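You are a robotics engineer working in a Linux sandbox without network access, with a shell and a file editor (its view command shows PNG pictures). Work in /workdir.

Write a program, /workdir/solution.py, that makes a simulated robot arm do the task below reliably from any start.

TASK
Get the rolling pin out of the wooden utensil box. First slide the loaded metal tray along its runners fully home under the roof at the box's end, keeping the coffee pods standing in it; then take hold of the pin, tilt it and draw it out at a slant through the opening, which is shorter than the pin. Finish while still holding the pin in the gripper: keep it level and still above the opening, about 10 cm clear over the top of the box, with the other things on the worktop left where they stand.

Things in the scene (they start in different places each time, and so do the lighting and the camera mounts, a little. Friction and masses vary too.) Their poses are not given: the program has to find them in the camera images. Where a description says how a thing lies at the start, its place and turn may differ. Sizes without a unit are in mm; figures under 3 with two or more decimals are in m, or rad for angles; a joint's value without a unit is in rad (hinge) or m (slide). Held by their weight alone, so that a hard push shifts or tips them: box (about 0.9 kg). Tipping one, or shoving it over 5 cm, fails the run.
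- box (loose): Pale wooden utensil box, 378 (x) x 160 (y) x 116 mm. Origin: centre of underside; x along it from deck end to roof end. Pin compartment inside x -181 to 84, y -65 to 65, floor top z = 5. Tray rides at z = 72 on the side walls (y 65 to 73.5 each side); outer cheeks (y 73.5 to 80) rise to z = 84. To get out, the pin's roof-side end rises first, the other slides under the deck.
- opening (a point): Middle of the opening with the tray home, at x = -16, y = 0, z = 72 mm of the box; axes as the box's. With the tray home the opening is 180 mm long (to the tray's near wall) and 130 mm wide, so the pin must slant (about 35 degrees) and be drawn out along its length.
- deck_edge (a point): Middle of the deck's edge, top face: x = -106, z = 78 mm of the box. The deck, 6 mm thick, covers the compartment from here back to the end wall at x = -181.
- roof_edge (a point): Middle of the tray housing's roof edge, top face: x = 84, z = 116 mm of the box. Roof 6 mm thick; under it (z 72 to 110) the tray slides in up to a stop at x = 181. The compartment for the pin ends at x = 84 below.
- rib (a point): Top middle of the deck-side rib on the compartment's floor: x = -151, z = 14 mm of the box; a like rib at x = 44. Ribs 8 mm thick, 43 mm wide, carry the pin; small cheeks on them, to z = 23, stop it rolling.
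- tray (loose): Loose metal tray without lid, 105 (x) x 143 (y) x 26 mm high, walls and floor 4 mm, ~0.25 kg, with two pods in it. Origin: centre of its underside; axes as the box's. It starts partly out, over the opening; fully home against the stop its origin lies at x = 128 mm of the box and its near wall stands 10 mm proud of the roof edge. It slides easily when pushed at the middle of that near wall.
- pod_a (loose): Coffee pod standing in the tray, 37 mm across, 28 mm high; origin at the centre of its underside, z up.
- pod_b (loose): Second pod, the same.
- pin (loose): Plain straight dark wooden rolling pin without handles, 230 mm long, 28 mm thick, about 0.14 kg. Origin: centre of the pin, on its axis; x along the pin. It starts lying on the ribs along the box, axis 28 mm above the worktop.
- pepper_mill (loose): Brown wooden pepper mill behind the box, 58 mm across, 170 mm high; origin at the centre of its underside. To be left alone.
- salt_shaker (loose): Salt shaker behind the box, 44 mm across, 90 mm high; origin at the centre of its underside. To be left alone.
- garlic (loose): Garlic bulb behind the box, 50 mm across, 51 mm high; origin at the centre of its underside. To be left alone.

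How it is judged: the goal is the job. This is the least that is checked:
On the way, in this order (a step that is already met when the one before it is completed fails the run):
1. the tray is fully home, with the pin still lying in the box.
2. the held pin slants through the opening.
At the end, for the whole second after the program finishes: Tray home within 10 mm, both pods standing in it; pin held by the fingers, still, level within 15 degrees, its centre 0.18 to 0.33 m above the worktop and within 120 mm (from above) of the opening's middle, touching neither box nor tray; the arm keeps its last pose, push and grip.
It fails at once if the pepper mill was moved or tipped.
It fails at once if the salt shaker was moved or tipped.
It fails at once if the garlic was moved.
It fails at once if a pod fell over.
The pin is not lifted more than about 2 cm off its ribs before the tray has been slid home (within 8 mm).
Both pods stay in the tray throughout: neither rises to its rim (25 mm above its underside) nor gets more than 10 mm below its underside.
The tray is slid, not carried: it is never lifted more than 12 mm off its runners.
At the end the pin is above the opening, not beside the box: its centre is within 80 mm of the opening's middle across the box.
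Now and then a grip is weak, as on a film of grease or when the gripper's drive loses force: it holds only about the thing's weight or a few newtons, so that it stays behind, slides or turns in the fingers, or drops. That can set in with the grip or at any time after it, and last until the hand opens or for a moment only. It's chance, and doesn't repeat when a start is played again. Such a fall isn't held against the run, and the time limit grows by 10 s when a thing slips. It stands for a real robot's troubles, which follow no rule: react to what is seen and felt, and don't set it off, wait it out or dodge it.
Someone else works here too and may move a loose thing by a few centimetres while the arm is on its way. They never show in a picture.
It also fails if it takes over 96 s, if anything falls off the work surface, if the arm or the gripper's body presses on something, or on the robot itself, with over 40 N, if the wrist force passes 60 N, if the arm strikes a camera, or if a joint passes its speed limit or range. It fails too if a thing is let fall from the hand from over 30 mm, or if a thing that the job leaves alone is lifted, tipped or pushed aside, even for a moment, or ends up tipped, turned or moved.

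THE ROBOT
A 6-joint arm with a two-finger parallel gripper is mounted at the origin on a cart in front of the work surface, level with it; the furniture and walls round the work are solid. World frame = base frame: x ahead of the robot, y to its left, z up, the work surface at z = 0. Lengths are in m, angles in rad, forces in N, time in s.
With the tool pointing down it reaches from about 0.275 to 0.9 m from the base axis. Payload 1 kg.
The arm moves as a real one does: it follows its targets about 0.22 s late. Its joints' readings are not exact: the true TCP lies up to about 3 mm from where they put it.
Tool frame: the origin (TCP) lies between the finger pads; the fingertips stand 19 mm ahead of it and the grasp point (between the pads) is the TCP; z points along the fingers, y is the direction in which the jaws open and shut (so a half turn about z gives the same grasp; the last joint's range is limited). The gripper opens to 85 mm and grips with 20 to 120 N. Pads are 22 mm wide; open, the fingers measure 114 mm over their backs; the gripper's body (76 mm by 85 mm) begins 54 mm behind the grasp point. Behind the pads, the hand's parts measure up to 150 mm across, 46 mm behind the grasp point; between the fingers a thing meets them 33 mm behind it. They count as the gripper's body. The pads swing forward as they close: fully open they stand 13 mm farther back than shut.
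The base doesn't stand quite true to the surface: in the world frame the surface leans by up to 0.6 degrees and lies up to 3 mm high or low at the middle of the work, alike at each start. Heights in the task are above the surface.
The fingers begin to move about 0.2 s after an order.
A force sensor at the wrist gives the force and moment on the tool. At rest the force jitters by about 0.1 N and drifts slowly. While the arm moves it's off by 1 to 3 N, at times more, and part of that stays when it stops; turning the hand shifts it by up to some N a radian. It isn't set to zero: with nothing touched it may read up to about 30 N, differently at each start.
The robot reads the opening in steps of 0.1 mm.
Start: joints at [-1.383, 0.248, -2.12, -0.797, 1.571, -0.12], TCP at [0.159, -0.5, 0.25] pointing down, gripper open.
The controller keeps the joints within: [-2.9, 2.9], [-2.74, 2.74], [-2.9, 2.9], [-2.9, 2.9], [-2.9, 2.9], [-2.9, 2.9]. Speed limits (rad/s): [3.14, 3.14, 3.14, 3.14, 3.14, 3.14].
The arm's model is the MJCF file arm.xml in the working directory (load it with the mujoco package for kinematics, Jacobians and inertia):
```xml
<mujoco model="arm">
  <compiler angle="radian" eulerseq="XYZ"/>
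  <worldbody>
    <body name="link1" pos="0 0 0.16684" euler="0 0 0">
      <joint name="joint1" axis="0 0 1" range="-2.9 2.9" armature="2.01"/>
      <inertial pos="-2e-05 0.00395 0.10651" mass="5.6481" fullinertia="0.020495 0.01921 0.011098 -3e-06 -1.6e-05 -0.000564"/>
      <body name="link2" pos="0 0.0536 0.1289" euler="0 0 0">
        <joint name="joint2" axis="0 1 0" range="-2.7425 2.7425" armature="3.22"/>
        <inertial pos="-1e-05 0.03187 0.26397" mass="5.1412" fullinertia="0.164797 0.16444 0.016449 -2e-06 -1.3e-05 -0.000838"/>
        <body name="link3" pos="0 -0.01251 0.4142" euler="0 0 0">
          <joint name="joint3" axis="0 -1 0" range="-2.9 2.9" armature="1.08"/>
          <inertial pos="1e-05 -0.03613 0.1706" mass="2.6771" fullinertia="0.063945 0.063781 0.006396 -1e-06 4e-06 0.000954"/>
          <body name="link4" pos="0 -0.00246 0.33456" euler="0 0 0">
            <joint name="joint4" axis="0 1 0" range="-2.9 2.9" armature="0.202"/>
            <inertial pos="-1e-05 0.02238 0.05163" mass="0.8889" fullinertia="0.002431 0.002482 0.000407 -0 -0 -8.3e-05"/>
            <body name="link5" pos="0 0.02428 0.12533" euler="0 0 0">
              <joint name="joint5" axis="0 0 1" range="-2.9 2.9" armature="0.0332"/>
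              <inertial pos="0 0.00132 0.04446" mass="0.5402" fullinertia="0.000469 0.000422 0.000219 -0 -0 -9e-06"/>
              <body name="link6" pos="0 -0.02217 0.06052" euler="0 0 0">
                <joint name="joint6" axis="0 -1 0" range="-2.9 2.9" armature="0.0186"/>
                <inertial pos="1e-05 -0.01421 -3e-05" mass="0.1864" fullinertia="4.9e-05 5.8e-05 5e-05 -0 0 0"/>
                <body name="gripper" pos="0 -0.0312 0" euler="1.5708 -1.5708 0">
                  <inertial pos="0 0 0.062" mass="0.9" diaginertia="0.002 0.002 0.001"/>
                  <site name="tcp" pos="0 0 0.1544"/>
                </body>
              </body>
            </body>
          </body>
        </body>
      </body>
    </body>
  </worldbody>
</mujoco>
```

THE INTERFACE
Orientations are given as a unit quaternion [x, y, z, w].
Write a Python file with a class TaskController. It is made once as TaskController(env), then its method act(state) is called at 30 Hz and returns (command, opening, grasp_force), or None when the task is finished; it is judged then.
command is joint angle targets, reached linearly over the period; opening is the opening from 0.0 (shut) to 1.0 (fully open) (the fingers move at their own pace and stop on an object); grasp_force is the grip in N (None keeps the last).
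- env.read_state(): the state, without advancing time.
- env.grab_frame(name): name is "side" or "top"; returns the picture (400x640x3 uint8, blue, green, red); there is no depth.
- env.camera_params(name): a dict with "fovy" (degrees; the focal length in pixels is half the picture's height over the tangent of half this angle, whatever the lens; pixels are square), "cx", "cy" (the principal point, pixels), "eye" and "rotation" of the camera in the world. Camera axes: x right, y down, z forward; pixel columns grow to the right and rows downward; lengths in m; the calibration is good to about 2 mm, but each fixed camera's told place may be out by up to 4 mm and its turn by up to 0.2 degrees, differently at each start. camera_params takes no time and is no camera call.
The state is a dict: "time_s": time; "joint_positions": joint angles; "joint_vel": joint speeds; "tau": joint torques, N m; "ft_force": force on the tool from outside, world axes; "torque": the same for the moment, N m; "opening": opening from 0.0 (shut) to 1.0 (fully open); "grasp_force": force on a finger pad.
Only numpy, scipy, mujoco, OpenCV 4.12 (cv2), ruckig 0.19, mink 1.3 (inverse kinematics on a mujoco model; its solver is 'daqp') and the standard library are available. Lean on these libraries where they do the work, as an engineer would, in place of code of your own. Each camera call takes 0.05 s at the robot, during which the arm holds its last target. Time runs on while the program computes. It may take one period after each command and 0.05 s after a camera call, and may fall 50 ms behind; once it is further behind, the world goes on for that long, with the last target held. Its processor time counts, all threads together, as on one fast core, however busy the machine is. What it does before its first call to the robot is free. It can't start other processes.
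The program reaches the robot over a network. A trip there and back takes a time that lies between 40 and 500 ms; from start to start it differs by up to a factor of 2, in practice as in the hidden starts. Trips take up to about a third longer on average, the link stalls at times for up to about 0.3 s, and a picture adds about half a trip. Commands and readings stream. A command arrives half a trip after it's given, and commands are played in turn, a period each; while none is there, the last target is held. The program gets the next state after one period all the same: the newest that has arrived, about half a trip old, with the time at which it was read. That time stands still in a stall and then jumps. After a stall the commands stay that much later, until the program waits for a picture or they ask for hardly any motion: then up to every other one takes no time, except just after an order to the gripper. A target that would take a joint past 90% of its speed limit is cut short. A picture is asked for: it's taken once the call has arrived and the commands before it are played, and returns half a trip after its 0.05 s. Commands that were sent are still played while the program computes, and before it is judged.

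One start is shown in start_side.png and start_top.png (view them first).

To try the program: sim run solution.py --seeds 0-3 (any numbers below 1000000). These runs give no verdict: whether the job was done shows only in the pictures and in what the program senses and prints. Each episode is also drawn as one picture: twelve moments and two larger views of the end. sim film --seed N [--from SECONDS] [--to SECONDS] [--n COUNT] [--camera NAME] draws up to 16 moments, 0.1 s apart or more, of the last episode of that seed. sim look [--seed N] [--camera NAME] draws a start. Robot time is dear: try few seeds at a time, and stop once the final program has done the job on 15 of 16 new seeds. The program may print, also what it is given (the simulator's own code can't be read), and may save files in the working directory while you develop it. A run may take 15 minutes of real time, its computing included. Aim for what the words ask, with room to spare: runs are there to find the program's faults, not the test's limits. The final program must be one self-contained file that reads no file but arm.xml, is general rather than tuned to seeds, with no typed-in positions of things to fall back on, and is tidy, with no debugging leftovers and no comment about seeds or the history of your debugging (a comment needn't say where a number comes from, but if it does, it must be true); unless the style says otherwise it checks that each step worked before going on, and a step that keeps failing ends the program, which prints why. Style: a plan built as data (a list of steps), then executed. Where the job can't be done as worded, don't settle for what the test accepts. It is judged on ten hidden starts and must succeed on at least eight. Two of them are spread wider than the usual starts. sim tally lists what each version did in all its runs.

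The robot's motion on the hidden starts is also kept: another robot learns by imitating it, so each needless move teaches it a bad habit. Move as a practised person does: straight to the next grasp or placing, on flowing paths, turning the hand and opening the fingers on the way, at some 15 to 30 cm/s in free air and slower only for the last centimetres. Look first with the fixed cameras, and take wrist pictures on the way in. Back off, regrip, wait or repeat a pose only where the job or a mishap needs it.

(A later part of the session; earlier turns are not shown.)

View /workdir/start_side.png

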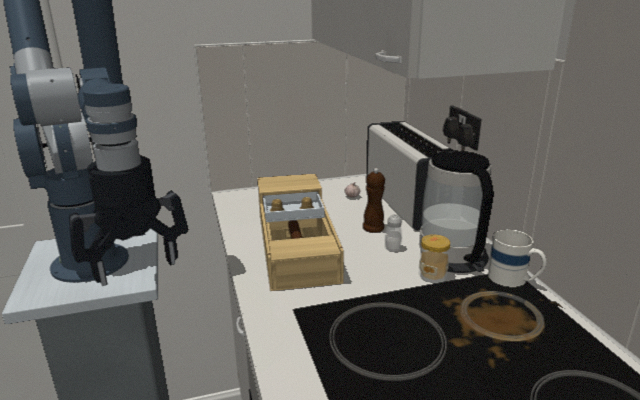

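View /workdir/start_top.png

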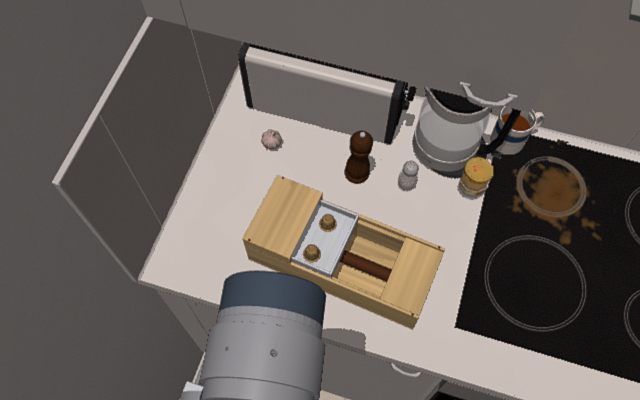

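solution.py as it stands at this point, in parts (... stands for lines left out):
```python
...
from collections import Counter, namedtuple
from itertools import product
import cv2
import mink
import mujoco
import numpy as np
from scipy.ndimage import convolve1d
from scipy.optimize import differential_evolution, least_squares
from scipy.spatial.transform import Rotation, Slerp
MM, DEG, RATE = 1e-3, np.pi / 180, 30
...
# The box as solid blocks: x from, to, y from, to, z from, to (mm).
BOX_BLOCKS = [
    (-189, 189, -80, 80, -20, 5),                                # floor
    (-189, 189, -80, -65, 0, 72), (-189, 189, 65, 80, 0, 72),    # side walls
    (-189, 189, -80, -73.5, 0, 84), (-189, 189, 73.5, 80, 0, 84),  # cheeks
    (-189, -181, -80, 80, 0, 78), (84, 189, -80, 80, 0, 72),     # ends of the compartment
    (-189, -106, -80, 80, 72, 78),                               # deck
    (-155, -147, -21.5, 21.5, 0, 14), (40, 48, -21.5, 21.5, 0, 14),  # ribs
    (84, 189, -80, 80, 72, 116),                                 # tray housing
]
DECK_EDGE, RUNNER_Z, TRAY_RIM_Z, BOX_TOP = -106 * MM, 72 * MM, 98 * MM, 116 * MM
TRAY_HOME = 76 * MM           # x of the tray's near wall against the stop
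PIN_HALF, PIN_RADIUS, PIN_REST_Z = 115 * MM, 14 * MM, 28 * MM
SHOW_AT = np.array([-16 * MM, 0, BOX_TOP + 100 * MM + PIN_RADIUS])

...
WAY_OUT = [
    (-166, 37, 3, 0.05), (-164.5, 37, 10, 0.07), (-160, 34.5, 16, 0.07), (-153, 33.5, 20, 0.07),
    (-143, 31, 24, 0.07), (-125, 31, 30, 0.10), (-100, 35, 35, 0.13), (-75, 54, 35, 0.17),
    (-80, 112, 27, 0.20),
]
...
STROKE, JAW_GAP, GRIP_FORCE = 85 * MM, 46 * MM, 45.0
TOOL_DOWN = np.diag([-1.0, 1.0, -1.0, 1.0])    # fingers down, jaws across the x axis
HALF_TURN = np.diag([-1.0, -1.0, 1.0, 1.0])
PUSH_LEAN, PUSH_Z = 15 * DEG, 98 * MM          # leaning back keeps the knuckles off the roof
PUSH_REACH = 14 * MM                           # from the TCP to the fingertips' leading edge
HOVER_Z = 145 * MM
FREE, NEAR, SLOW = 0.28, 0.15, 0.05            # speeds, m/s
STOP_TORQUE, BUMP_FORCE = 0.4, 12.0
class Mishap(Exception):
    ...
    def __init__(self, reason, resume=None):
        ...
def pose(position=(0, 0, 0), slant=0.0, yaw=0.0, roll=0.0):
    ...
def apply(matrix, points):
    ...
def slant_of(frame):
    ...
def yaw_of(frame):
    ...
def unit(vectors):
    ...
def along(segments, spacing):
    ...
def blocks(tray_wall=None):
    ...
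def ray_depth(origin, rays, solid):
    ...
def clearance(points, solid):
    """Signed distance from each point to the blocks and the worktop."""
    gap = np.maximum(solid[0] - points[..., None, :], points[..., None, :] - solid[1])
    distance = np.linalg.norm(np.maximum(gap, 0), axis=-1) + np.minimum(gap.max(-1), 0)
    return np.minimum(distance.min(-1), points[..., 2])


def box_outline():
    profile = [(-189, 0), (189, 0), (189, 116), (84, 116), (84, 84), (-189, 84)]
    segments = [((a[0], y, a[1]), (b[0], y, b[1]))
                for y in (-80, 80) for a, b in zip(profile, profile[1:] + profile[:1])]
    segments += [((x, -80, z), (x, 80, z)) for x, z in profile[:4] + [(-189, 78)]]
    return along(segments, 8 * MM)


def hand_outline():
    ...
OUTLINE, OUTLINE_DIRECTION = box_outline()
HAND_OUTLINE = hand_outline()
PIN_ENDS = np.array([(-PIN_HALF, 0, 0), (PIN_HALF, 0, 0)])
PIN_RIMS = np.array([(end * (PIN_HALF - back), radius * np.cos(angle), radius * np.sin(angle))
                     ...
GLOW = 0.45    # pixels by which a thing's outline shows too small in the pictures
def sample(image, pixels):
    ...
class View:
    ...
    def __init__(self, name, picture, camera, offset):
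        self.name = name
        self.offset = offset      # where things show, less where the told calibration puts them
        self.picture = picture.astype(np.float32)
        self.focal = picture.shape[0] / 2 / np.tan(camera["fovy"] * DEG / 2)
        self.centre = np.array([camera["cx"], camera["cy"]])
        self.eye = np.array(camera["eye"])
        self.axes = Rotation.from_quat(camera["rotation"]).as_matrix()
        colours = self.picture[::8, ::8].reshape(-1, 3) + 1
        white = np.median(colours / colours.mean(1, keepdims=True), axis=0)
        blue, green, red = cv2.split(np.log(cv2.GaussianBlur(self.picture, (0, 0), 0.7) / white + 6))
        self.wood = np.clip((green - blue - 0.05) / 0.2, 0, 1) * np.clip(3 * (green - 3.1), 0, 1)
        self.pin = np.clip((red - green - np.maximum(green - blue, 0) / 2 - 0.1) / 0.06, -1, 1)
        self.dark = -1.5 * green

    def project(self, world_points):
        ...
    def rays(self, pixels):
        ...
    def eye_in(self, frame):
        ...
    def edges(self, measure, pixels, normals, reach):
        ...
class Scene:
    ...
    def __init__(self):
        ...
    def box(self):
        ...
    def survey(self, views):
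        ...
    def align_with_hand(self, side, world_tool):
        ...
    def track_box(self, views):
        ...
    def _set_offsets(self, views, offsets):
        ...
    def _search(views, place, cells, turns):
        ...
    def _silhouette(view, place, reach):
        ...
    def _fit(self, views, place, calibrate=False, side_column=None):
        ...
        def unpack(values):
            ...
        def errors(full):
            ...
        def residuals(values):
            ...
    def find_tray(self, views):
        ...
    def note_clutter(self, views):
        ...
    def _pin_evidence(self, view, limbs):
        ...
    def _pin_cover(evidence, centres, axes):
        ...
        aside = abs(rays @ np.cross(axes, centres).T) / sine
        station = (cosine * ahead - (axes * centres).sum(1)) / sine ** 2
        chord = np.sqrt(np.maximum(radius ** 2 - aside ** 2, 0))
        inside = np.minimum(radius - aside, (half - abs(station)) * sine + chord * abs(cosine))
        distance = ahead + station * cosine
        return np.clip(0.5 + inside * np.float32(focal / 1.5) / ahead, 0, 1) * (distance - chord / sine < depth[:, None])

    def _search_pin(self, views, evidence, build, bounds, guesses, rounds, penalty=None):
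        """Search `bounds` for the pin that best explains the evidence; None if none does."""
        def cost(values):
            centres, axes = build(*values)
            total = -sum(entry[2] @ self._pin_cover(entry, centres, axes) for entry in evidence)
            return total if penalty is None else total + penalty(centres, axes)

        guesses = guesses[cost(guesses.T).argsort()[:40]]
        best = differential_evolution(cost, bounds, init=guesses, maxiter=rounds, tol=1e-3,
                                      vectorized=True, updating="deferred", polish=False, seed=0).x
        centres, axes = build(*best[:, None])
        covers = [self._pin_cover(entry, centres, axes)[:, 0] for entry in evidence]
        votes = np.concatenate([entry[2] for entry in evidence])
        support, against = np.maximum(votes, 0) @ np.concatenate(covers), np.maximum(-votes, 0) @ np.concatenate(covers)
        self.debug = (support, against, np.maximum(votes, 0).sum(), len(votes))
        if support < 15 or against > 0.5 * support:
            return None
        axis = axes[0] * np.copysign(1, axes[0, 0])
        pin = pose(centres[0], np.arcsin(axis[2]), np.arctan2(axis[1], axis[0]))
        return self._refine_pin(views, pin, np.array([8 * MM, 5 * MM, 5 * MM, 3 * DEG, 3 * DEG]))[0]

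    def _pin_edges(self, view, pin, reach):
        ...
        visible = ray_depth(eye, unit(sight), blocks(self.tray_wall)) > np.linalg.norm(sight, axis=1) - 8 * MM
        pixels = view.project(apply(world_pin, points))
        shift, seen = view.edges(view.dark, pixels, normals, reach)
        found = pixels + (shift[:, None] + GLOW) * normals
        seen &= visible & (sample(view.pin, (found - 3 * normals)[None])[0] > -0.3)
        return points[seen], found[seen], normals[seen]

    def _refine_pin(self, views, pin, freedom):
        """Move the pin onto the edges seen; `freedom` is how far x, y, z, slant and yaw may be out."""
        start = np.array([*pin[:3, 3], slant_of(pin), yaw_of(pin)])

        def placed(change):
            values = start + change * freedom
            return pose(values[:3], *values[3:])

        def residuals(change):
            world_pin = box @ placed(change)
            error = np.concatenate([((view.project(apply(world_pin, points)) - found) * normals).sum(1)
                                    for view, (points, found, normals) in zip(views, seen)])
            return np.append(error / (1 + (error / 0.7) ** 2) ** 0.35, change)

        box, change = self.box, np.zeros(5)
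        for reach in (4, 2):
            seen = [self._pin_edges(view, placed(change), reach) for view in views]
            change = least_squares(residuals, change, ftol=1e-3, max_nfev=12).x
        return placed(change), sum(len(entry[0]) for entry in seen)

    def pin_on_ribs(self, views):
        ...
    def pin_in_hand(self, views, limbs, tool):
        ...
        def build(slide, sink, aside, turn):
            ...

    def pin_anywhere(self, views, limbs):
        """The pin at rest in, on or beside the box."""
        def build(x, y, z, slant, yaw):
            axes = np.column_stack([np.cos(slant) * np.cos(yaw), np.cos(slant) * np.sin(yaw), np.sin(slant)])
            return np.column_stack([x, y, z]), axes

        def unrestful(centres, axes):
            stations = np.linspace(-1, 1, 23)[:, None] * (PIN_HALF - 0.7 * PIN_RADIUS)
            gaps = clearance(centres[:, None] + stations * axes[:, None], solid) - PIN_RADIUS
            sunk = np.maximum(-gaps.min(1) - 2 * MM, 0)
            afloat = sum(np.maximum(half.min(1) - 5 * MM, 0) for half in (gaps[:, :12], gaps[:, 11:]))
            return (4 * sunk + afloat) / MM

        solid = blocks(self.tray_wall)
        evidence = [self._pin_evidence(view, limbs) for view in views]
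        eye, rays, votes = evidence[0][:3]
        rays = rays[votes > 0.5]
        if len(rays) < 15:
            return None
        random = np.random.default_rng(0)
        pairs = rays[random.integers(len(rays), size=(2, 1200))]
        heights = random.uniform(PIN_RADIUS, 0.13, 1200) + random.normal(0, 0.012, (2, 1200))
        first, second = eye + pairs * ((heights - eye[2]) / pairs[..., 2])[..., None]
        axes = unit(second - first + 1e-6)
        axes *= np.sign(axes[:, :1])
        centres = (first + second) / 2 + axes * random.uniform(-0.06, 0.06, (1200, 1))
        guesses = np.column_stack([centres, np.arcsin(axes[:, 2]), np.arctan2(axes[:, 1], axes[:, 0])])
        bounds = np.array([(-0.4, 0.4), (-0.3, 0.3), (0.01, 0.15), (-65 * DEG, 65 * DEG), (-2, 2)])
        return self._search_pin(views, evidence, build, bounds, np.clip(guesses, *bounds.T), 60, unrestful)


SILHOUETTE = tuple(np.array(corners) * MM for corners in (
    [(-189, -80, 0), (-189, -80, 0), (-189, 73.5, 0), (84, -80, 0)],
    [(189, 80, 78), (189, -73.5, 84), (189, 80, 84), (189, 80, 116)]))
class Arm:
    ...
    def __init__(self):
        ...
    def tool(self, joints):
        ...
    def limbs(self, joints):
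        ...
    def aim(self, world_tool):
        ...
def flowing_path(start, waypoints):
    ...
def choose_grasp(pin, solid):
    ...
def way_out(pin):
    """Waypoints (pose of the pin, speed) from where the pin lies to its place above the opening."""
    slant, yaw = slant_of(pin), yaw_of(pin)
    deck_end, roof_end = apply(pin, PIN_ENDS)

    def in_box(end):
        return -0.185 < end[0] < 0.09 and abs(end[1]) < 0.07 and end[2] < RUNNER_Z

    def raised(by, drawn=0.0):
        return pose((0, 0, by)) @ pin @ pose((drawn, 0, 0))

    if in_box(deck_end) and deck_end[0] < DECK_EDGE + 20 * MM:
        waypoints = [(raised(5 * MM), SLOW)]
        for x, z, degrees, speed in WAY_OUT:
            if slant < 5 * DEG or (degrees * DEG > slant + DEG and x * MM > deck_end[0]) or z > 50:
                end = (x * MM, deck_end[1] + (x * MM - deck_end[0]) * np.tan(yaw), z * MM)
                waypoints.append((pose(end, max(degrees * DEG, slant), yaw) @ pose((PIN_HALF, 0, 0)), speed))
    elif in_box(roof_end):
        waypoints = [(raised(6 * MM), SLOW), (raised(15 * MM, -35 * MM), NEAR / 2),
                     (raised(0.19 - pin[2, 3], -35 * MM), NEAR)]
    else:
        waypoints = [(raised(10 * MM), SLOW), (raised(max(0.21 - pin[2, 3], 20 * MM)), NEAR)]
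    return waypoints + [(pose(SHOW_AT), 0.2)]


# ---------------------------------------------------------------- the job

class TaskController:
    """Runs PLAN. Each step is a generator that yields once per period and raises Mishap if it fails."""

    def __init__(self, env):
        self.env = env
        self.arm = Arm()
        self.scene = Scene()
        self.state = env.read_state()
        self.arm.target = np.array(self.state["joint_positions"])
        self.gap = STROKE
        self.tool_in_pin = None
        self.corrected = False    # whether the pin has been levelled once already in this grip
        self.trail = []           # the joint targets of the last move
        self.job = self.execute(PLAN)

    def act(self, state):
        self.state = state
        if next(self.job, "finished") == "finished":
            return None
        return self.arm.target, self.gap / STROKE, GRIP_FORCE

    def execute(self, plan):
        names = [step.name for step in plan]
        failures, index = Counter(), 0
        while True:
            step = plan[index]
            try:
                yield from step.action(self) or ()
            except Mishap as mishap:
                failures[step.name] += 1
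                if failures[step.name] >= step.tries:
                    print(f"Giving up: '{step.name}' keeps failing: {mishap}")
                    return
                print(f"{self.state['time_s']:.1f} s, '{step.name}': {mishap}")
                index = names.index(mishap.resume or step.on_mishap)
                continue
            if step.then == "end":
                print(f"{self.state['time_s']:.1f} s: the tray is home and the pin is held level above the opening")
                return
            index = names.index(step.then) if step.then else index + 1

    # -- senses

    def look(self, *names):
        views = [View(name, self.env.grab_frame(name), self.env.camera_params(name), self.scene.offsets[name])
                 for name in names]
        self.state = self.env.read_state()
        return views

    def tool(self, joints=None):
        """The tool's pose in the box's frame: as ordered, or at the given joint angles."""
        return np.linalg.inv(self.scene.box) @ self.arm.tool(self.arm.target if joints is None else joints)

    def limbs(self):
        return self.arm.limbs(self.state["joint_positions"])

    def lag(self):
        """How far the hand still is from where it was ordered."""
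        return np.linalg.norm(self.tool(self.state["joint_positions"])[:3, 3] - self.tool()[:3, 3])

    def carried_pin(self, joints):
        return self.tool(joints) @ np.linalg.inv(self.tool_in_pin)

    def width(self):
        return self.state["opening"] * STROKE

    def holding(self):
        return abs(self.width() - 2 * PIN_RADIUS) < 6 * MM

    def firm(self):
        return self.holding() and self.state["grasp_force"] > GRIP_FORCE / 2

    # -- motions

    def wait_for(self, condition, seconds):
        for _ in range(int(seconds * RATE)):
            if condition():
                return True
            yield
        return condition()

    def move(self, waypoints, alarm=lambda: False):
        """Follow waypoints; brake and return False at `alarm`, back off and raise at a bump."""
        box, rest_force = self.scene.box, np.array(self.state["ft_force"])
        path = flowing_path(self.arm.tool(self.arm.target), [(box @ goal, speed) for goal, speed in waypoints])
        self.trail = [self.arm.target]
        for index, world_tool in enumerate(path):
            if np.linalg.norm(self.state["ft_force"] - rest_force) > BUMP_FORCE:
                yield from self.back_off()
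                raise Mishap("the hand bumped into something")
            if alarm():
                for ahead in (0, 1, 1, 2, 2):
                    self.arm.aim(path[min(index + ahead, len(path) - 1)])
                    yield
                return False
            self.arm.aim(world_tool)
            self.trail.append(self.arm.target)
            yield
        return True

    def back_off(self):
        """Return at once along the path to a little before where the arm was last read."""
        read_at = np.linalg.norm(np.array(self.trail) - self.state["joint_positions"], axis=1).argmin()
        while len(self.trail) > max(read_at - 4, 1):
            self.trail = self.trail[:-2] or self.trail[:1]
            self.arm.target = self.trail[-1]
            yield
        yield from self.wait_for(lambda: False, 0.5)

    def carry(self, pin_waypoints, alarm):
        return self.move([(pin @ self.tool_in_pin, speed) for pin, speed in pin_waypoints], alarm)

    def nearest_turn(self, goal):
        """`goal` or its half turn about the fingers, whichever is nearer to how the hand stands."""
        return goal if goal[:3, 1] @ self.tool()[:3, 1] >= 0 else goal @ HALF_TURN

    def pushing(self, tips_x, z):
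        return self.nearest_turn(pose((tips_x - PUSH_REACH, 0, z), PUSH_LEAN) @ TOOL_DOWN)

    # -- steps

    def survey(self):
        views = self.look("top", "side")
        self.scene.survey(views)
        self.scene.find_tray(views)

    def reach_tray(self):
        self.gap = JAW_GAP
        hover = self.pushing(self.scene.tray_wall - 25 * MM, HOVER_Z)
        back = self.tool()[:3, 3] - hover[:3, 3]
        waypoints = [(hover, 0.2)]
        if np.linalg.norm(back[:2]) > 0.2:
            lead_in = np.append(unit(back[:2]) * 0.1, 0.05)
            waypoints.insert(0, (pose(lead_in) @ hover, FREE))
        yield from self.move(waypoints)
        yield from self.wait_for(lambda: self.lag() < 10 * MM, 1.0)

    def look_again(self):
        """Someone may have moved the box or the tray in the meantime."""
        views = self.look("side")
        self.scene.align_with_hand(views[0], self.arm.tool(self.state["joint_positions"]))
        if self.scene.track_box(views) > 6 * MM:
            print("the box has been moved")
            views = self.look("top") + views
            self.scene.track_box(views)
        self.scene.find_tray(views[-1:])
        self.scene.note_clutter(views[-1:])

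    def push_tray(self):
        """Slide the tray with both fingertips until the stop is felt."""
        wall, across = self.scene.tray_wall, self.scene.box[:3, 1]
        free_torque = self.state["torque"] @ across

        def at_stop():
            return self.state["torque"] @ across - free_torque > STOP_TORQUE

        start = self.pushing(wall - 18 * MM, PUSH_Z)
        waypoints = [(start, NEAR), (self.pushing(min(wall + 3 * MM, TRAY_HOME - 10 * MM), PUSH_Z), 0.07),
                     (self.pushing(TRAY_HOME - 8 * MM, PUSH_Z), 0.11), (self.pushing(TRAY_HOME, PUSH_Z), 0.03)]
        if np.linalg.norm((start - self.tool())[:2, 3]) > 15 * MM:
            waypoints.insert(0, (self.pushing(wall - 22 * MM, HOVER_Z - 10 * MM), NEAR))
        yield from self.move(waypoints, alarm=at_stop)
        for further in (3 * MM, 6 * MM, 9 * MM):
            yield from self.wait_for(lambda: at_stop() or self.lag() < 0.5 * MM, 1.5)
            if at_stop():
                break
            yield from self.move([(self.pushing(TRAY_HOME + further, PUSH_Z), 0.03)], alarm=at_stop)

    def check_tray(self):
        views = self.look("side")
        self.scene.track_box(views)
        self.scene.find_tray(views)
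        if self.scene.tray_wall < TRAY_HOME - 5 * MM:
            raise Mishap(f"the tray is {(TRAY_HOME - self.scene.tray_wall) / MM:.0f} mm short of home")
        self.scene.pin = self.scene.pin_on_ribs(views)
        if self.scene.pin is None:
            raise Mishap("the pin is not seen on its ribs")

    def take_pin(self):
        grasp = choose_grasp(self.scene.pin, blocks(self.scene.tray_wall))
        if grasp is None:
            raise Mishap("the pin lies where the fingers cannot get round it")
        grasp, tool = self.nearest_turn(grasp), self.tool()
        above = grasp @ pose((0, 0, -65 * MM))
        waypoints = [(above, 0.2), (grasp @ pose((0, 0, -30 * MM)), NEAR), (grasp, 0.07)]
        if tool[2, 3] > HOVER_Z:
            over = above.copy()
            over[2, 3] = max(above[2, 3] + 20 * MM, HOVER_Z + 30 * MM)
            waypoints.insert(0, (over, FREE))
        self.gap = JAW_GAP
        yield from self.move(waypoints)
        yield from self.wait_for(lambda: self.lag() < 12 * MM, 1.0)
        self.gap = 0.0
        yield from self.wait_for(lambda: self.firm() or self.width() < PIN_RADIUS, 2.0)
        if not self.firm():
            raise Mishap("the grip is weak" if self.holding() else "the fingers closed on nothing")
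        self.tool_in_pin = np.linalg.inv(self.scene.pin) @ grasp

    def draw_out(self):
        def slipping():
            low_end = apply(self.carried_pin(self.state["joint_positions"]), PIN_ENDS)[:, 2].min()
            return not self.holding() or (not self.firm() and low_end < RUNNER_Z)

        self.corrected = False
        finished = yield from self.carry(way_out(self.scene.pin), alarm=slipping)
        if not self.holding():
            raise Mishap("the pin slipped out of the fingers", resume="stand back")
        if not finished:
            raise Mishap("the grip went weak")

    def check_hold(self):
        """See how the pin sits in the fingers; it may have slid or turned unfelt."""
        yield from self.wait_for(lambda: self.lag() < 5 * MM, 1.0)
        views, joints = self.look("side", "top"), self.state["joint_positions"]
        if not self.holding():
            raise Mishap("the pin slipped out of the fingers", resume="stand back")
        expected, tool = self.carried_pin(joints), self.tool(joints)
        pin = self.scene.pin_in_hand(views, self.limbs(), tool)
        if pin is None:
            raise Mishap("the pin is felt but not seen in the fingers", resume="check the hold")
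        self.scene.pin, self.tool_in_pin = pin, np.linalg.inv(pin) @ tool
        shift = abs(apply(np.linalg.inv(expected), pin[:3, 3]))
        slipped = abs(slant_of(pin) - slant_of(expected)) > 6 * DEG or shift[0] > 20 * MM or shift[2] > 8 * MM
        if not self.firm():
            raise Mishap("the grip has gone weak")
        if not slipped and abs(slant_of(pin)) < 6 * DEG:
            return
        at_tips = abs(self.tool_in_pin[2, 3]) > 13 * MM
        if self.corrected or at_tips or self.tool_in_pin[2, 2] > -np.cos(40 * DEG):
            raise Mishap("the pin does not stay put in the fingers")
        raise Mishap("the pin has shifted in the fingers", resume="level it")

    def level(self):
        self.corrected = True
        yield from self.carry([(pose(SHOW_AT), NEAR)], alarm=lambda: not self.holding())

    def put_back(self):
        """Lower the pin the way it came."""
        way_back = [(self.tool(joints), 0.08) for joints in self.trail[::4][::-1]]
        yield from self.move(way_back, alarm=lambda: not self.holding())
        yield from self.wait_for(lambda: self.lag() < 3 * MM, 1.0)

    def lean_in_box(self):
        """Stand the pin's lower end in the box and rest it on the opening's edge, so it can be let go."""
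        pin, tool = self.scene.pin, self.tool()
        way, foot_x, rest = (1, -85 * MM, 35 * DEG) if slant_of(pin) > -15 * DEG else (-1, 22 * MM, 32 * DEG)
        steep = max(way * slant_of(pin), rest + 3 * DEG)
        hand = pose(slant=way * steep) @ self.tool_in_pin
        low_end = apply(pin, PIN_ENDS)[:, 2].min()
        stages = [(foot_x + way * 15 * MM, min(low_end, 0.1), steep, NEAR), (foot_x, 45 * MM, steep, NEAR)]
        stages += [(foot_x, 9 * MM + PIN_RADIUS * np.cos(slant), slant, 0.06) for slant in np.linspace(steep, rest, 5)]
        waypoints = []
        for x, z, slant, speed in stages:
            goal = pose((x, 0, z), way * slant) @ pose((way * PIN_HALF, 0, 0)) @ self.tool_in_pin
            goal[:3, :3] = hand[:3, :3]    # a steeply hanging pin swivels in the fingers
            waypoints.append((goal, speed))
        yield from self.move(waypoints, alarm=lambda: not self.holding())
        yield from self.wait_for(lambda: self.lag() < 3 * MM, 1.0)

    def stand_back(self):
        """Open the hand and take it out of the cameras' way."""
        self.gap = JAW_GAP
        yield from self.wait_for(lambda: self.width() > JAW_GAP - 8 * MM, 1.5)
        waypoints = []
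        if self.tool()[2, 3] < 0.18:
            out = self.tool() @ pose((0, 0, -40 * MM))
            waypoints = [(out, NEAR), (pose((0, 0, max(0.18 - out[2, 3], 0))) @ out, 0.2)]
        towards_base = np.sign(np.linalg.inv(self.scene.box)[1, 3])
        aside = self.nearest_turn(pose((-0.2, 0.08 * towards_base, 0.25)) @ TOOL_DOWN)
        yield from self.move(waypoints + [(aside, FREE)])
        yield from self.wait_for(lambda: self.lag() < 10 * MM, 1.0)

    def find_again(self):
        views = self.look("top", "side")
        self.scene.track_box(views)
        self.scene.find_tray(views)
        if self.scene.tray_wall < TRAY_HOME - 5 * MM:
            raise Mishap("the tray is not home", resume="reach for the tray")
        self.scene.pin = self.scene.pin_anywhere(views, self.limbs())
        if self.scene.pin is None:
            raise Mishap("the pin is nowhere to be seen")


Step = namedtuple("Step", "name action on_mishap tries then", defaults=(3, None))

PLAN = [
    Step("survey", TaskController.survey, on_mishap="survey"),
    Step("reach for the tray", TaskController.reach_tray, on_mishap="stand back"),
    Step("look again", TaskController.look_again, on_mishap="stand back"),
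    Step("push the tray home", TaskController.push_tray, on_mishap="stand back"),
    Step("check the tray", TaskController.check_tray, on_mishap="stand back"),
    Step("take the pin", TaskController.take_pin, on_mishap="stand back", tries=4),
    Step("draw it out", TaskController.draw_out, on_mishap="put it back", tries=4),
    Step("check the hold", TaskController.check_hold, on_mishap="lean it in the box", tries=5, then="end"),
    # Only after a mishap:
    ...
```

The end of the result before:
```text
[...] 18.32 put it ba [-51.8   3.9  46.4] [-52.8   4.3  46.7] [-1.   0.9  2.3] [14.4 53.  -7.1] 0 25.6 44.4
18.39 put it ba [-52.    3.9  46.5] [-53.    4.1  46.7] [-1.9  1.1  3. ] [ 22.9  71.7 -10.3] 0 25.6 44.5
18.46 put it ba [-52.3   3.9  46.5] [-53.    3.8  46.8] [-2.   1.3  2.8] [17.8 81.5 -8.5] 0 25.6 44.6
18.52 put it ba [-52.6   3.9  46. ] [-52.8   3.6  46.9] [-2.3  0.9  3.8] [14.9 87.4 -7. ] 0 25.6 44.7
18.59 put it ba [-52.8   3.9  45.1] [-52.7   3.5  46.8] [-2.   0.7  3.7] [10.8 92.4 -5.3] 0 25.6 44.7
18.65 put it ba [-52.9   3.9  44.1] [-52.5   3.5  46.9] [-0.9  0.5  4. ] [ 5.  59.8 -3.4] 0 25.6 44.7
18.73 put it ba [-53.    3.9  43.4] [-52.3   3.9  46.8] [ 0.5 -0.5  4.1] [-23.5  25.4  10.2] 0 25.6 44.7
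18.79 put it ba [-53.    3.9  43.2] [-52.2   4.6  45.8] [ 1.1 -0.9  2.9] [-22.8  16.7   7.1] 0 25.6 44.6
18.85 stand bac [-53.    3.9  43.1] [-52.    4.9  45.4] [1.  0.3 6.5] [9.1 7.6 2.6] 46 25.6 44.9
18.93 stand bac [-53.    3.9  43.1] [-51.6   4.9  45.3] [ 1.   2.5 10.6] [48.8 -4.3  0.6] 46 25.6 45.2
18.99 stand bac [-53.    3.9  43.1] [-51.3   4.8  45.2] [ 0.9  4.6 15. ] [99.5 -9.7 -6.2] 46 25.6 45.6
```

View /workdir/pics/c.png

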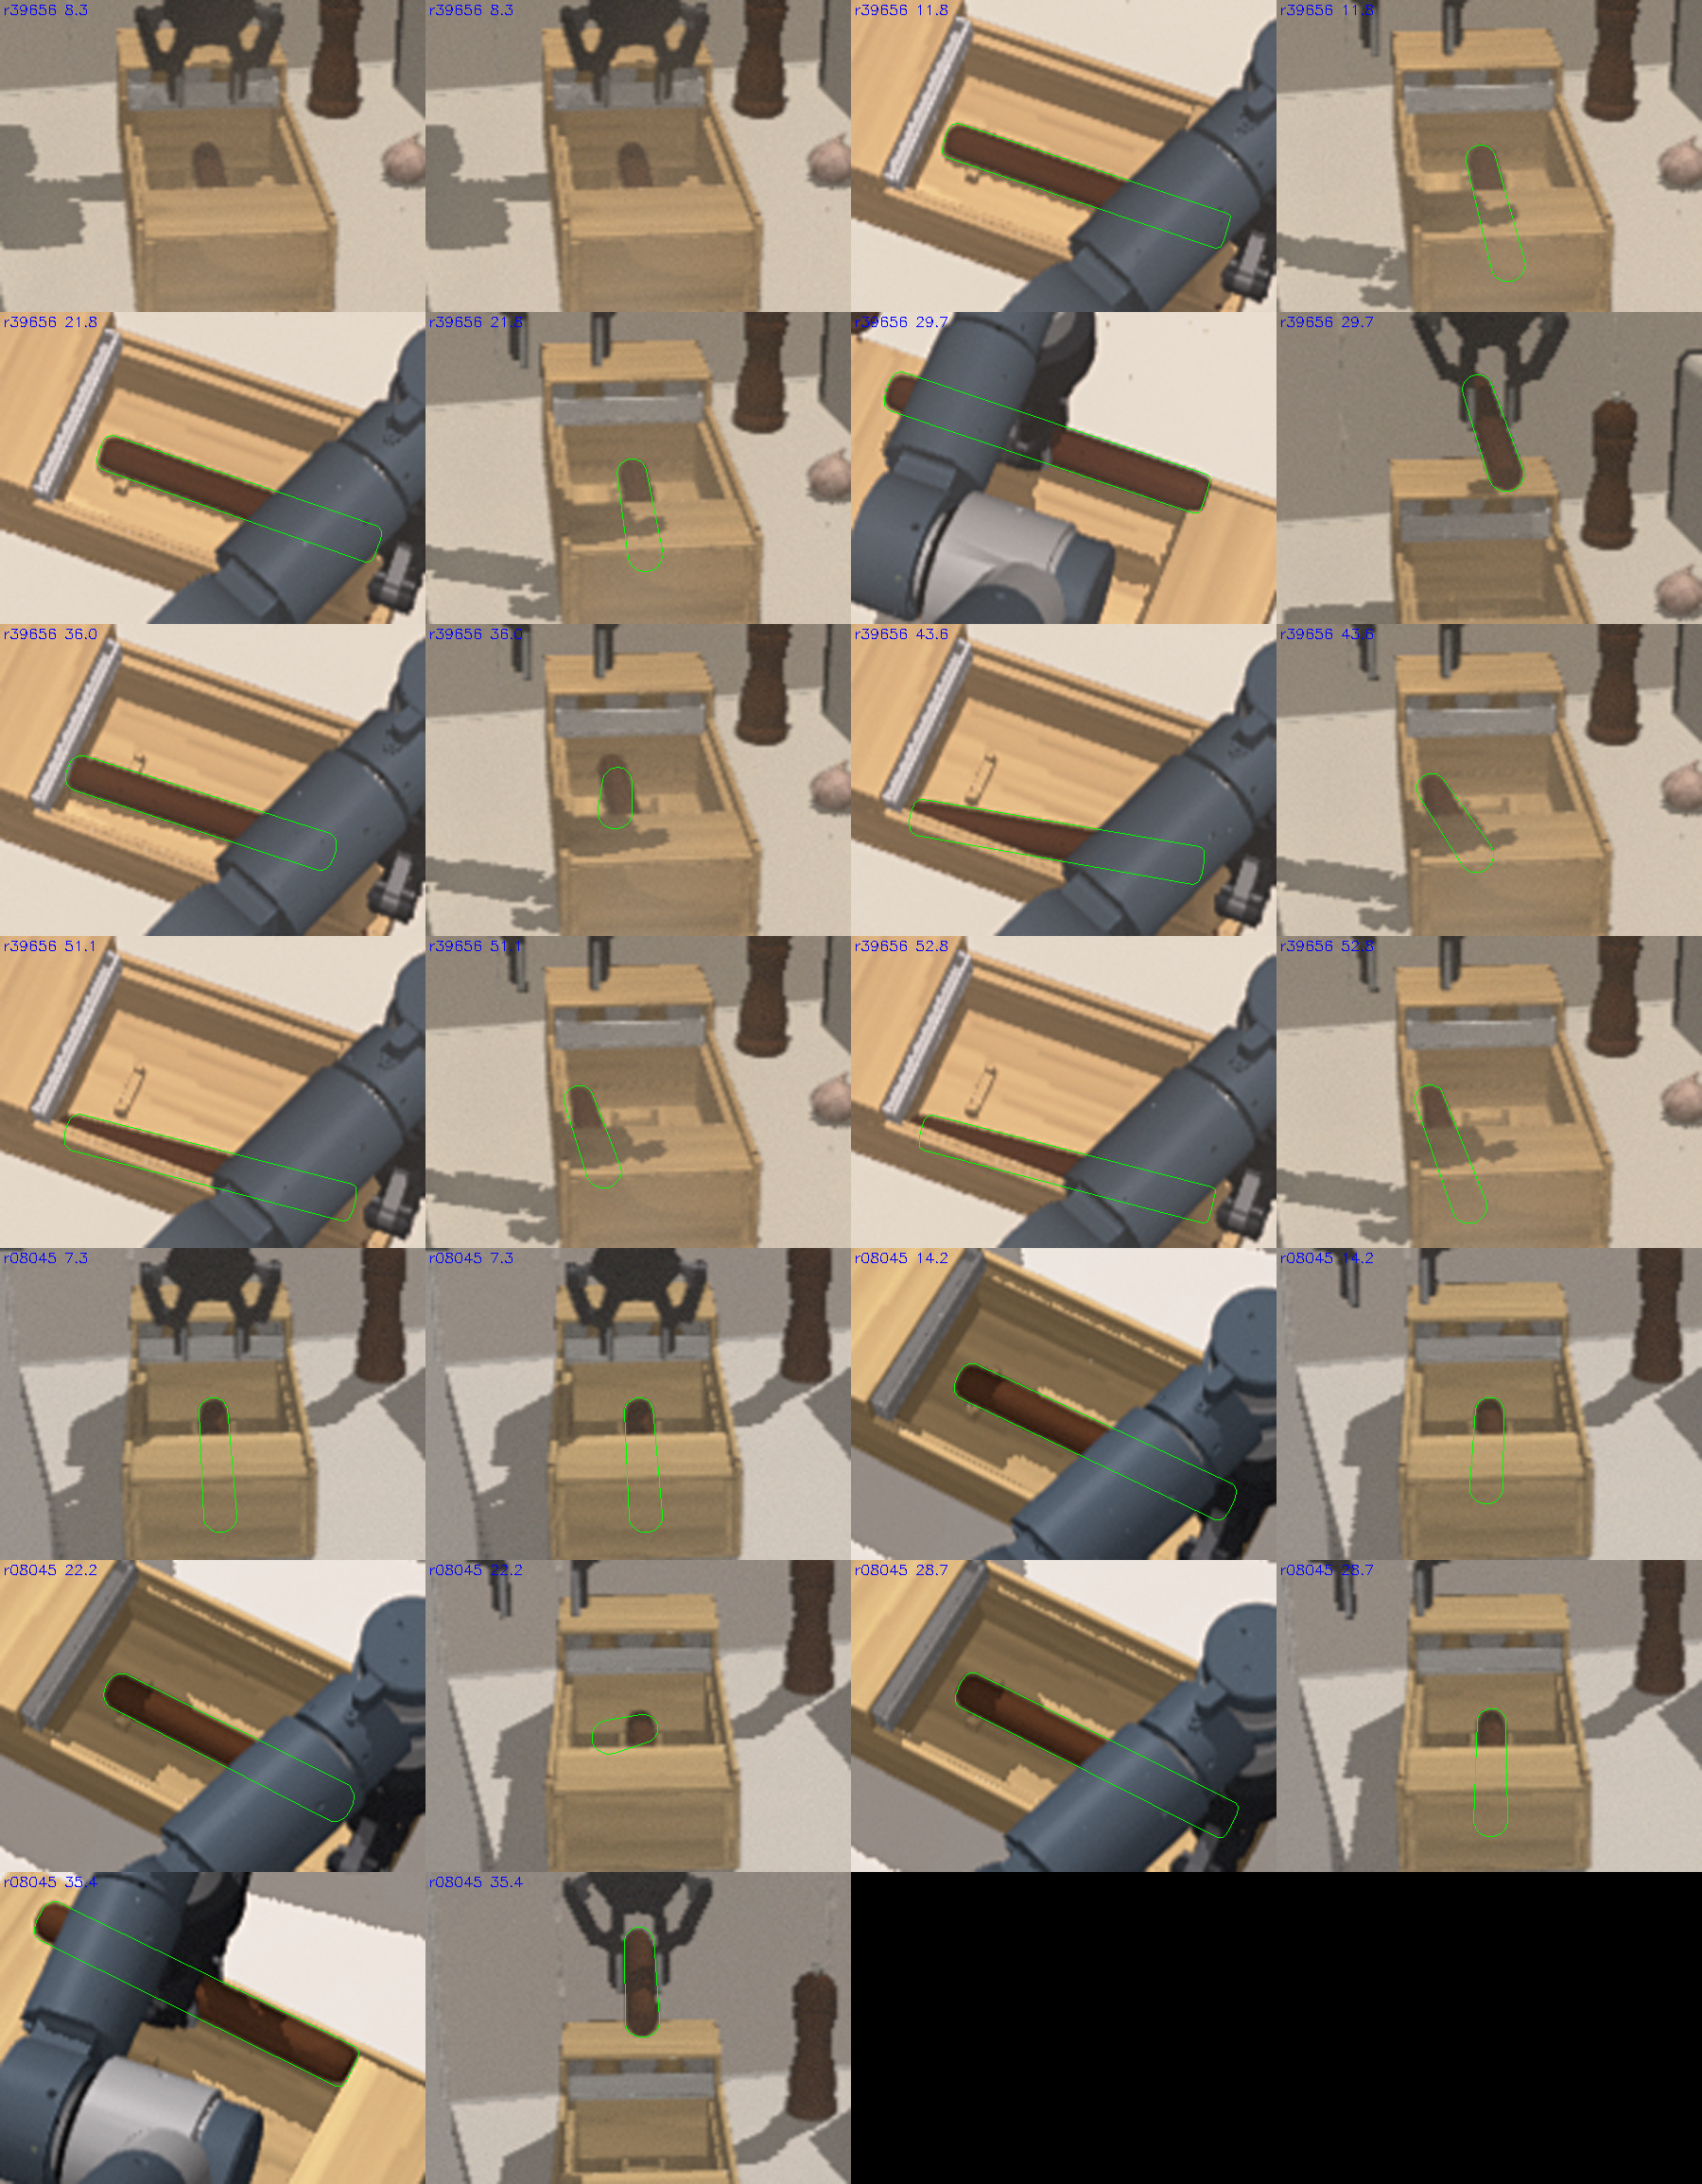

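```bash
cd /workdir; export OMP_NUM_THREADS=1 OPENBLAS_NUM_THREADS=1; python3 - <<'E'
s=open('solution.py').read()
s=s.replace("self.dark = -1.5 * green","self.dark = -3 * green")
s=s.replace('''def box_outline():''','''def unrest(centres, axes, solid):
    """How far each pin is from lying at rest: sunk into something, or unsupported on either half."""
    stations = np.linspace(-1, 1, 31)[:, None] * (PIN_HALF - 0.7 * PIN_RADIUS)
    points = (centres[:, None] + stations * axes[:, None]).astype(np.float32)
    sunk = PIN_RADIUS - clearance(points, solid).min(1)
    gap = np.maximum(solid[0] - points[..., None, :], points[..., None, :] - solid[1])
    overlap = PIN_RADIUS ** 2 - (np.maximum(gap[..., :2], 0) ** 2).sum(-1)
    above = points[..., 2:] - solid[1][:, 2]
    fall = np.where((overlap > 0) & (above > 0), above - np.sqrt(abs(overlap)), np.inf).min(-1)
    fall = np.minimum(fall, points[..., 2] - PIN_RADIUS)
    return np.maximum(np.array([sunk, fall[:, :15].min(1), fall[:, 16:].min(1)]) - MM, 0)


def box_outline():''')
a=s.index("        def unrestful");b=s.index("        solid = blocks(self.tray_wall)\n        evidence")
s=s[:a]+s[b:]
s=s.replace("np.clip(guesses, *bounds.T), 60, unrestful)","np.clip(guesses, *bounds.T), 50, solid)")
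s=s.replace("rounds, penalty=None):","rounds, resting_on=None):")
s=s.replace("return total if penalty is None else total + penalty(centres, axes)","return total if resting_on is None else total + 2 * unrest(centres, axes, resting_on).sum(0) / MM")
s=s.replace("3 * DEG, 3 * DEG]))[0]","3 * DEG, 3 * DEG]), resting_on)[0]")
s=s.replace("def _refine_pin(self, views, pin, freedom):","def _refine_pin(self, views, pin, freedom, resting_on=None):")
s=s.replace('''            world_pin = box @ placed(change)
            error = np.concatenate([((view.project(apply(world_pin, points)) - found) * normals).sum(1)
                                    for view, (points, found, normals) in zip(views, seen)])
            return np.append(error / (1 + (error / 0.7) ** 2) ** 0.35, change)
''','''            trial = placed(change)
            error = np.concatenate([((view.project(apply(box @ trial, points)) - found) * normals).sum(1)
                                    for view, (points, found, normals) in zip(views, seen)])
            rest = [] if resting_on is None else unrest(trial[None, :3, 3], trial[None, :3, 0], resting_on)[:, 0] / MM
            return np.concatenate([error / (1 + (error / 0.7) ** 2) ** 0.35, change, rest])
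''')
s=s.replace("points = (centres[:, None] + stations * axes[:, None]).astype(np.float32)","points = centres[:, None] + stations * axes[:, None]")
s=s.replace("    (-155, -147, -21.5, 21.5, 0, 14), (40, 48, -21.5, 21.5, 0, 14),  # ribs\n","""    *[(x - 4, x + 4, *rest) for x in (-151, 44)                  # ribs and their cheeks
      for rest in ((-21.5, 21.5, 0, 14), (-21.5, -16, 0, 23), (16, 21.5, 0, 23))],
""")
a=s.index("        random = np.random.default_rng(0)");b=s.index("        guesses = np.column_stack([centres, np.arcsin")
s=s[:a]+'''        random, count = np.random.default_rng(0), 600
        pairs = rays[random.integers(len(rays), size=(2, count))]
        heights = random.uniform(PIN_RADIUS, 0.13, count) + random.normal(0, 0.012, (2, count))
        heights[:, ::3] = random.uniform(PIN_RADIUS, PIN_REST_Z + 4 * MM, count // 3)
        first, second = eye + pairs * ((heights - eye[2]) / pairs[..., 2])[..., None]
        axes = unit(second - first + 1e-6)
        axes *= np.sign(axes[:, :1])
        centres = (first + second) / 2 + axes * random.uniform(-0.06, 0.06, (count, 1))
'''+s[b:]

a=s.index("        self.gap = 0.0\n");b=s.index("    def draw_out")
s=s[:a]+'''        self.tool_in_pin = np.linalg.inv(self.scene.pin) @ grasp

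    def grip(self):
        self.gap = 0.0
        yield from self.wait_for(lambda: self.firm() or self.width() < PIN_RADIUS, 2.0)
        if not self.holding():
            raise Mishap("the fingers closed on nothing", resume="stand back")
        if not self.firm():
            raise Mishap("the grip is weak")

'''+s[b:]
s=s.replace("def take_pin","def reach_pin")
s=s.replace('''        at_tips = abs(self.tool_in_pin[2, 3]) > 13 * MM
        if self.corrected or at_tips or''','''        if self.corrected or''')
a=s.index("    def put_back");b=s.index("    def find_again")
s=s[:a]+'''    def put_back(self):
        """Lower the pin the way it came. If it had barely risen, it lies as before."""
        risen = self.tool()[2, 3] - self.tool(self.trail[0])[2, 3]
        yield from self.lower([(self.tool(joints), 0.08) for joints in self.trail[::4][::-1]])
        if risen > 20 * MM or not self.holding():
            raise Mishap("the pin may not lie as it did")

    def lay_in_box(self):
        """Take the way out backwards, with the pin as it was seen to sit in the fingers."""
        pins = [(pose((x * MM, 0, z * MM), degrees * DEG) @ pose((PIN_HALF, 0, 0)), speed)
                for x, z, degrees, speed in WAY_OUT[::-1] + [(-166, 28, 0, SLOW)]]
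        solid, waypoints = blocks(self.scene.tray_wall), []
        for pin, speed in pins:
            goal = pin @ self.tool_in_pin
            lean = np.arctan2(goal[0, 2], -goal[2, 2])
            swivel = np.clip(lean, 0, 50 * DEG) - lean    # the box turns a pin that hangs too steeply
            goal[:3, :3] = pose(slant=swivel)[:3, :3] @ goal[:3, :3]
            if clearance(apply(goal, HAND_OUTLINE), solid).min() < 2 * MM:
                break
            waypoints.append((goal, speed))
        if waypoints:
            yield from self.lower(waypoints)

    def release(self):
        self.gap = JAW_GAP
        yield from self.wait_for(lambda: self.width() > JAW_GAP - 6 * MM, 1.5)

    def stand_back(self):
        """Open the hand and swing it round the base, out of the cameras' way."""
        yield from self.release()
        waypoints = []
        if self.tool()[2, 3] < 0.18:
            out = self.tool() @ pose((0, 0, -40 * MM))
            waypoints = [(out, NEAR), (pose((0, 0, max(0.18 - out[2, 3], 0))) @ out, 0.2)]
        box = self.scene.box
        bearing = np.arctan2(box[1, 3], box[0, 3]) - 45 * DEG
        aside = apply(np.linalg.inv(box), np.array([0.45 * np.cos(bearing), 0.45 * np.sin(bearing), 0.25]))
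        yield from self.move(waypoints + [(self.nearest_turn(pose(aside) @ TOOL_DOWN), FREE)])
        yield from self.wait_for(lambda: self.lag() < 10 * MM, 1.0)

'''+s[b:]
s=s.replace('''    def nearest_turn''','''    def lower(self, waypoints):
        yield from self.move(waypoints, alarm=lambda: not self.holding())
        yield from self.wait_for(lambda: self.lag() < 3 * MM, 1.0)

    def nearest_turn''')
a=s.index('    Step("take the pin"')
s=s[:a]+'''    Step("reach for the pin", TaskController.reach_pin, on_mishap="stand back"),
    Step("grip it", TaskController.grip, on_mishap="let go", tries=4),
    Step("draw it out", TaskController.draw_out, on_mishap="put it back", tries=4),
    Step("check the hold", TaskController.check_hold, on_mishap="lay it in the box", tries=5, then="end"),
    # Only after a mishap:
    Step("level it", TaskController.level, on_mishap="check the hold", then="check the hold"),
    Step("put it back", TaskController.put_back, on_mishap="stand back", tries=4),
    Step("let go", TaskController.release, on_mishap="stand back", then="grip it"),
    Step("lay it in the box", TaskController.lay_in_box, on_mishap="stand back"),
    Step("stand back", TaskController.stand_back, on_mishap="stand back"),
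    Step("find things again", TaskController.find_again, on_mishap="find things again", tries=4,
         then="reach for the pin"),
]
'''
open('solution.py','w').write(s)
E
sed -i "s/'take the pin')/'grip it')/" wrap.txt
python3 rp.py r39656 r08045 r44808 r19569 r51933| sed 's/array//g'; python3 off.py | sed 's/array//g' | head -6
```

```text
r39656 check the tray 8.3 None 7 0.04
r39656 find things again 11.8 (([-43. ,  -0.3,  28.3]), ([-0.4,  0.1])) [ 306.1   19.3  307.4 1021. ] 0.69
r39656 find things again 21.8 (([-47.5,  -0.7,  28. ]), ([-0.2, -0.4])) [292.4  17.  293.9 997. ] 0.66
r39656 check the hold 29.7 (([-16. ,  -1. , 214.8]), ([1.1, 0.4])) [ 424.9   39.1  428.  1674. ] 0.14
r39656 find things again 36.0 (([-33. ,  13.7,  34.5]), ([3.1, 2.9])) [ 324.9   19.6  326.6 1065. ] 0.82
r39656 find things again 43.6 (([-33. ,  28.8,  20.7]), ([-0.3, 11. ])) [223.2  15.4 225.1 832. ] 0.84
r39656 find things again 51.1 (([-42.2,  40.6,  25.6]), ([-2.7,  4.7])) [133.7   9.8 135.8 641. ] 0.74
r39656 find things again 52.8 (([-37.1,  41.1,  25.2]), ([-2.6,  4.8])) [137.   10.  139.4 653. ] 0.84
r08045 check the tray 7.3 (([-55.1,  -0.5,  28. ]), ([0., 0.])) 23 0.05
r08045 find things again 14.2 (([-53.7,  -0.3,  28.6]), ([-0.3,  0.4])) [ 297.7   32.5  300.5 1121. ] 0.82
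r08045 find things again 22.2 (([-52.4,   0.2,  28.4]), ([-0.3, -0.1])) [ 297.1   34.7  300.3 1131. ] 0.71
r08045 find things again 28.7 (([-52.5,   0.4,  28.6]), ([-0.2, -0.1])) [285.1  16.8 287.7 934. ] 0.63
r08045 check the hold 35.4 (([-16.7,   0.3, 225.9]), ([1.2, 0.3])) [ 520.4   38.3  526.8 1938. ] 0.10
r44808 check the tray 7.2 (([-52. ,  -0.2,  28. ]), ([0., 0.])) 28 0.02
r44808 find things again 17.0 (([-33.5,   1.3,  26.9]), ([ 2. , -0.6])) [ 427.5   46.7  433.4 1530. ] 0.32
r44808 check the hold 24.6 (([-16.7,  -0.1, 226.4]), ([1.1, 0.1])) [ 599.4   42.9  606.9 2043. ] 0.08
r19569 check the tray 7.7 (([-44.1,  -0.8,  28. ]), ([0., 0.])) 28 0.03
r19569 find things again 16.6 (([-17.8,   2.4, 110.1]), ([10.5, -0.5])) [ 765.3   11.3  784.9 2408. ] 0.48
r19569 check the hold 22.0 (([-14.9,   0.2, 229.7]), ([-0.2, -0.1])) [ 556.2   15.4  565.3 1978. ] 0.08
r51933 check the tray 9.1 (([-40. ,  -1.3,  28. ]), ([0., 0.])) 26 0.02
r51933 check the hold 15.2 (([-13.1,  -0. , 228.7]), ([-0.3, -0.4])) [ 558.5   44.9  568.1 1966. ] 0.09
0 [518.8  72.6   0.8  78.6] [-0.7 -1.2 -1.2 -0. ] [23.1 23.1 24. ] 0.13 (([-45.8,  -0.4,  28. ]), ([-0., -0.])) 28 (([-50.8,  -0.5,  28.2]), ([0.7, 0.2])) [ 364.8   16.1  368.4 1323. ]
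1 [518.7  52.    1.5  91.7] [ 0.4 -0.6  1.3  1. ] [-11.2 -10.2 -12.2] 0.12 (([-46.1,  -0.4,  28. ]), ([0., 0.])) 17 (([-50.9,  -0.7,  28.9]), ([0.1, 0.7])) [ 296.9    7.5  302.2 1112. ]
2 [500.6 -42.2  -0.   99.9] [-2.7  0.3  1.3  0.6] [-1.3 -1.5 -0.6] 0.12 (([-52.2,  -1.1,  28. ]), ([0., 0.])) 27 (([-54.8,  -0. ,  29.1]), ([0., 0.])) [ 345.5   42.1  346.6 1203. ]
3 [498.7   8.3  -0.4  80.4] [-0.7 -0.6 -1.9 -1.4] [12.6 11.5 13.7] 0.13 (([-51.6,  -0.2,  28. ]), ([0., 0.])) 28 (([-54.8,  -0.4,  28.5]), ([0.4, 0.2])) [ 349.    22.6  351.7 1275. ]
4 [540.2  47.5  -1.1  79.9] [-2.2  0.2 -0.2 -0.8] [13.4 13.3 14. ] 0.12 (([-38.5,  -0.7,  28. ]), ([0., 0.])) 20 (([-55.3,   0. ,  28.4]), ([ 0.5, -0.3])) [ 319.1   36.6  320.5 1190. ]
5 [449.8  91.9  -0.1  84.8] [-0.6  0.2 -1.5 -1.6] [-15.7 -16.4 -14.9] 0.16 (([-44.3,  -1. ,  28. ]), ([0., 0.])) 17 (([-48.7,  -0.6,  28.2]), ([ 0.6, -0.1])) [ 265.6   20.9  267.4 1042. ]
```

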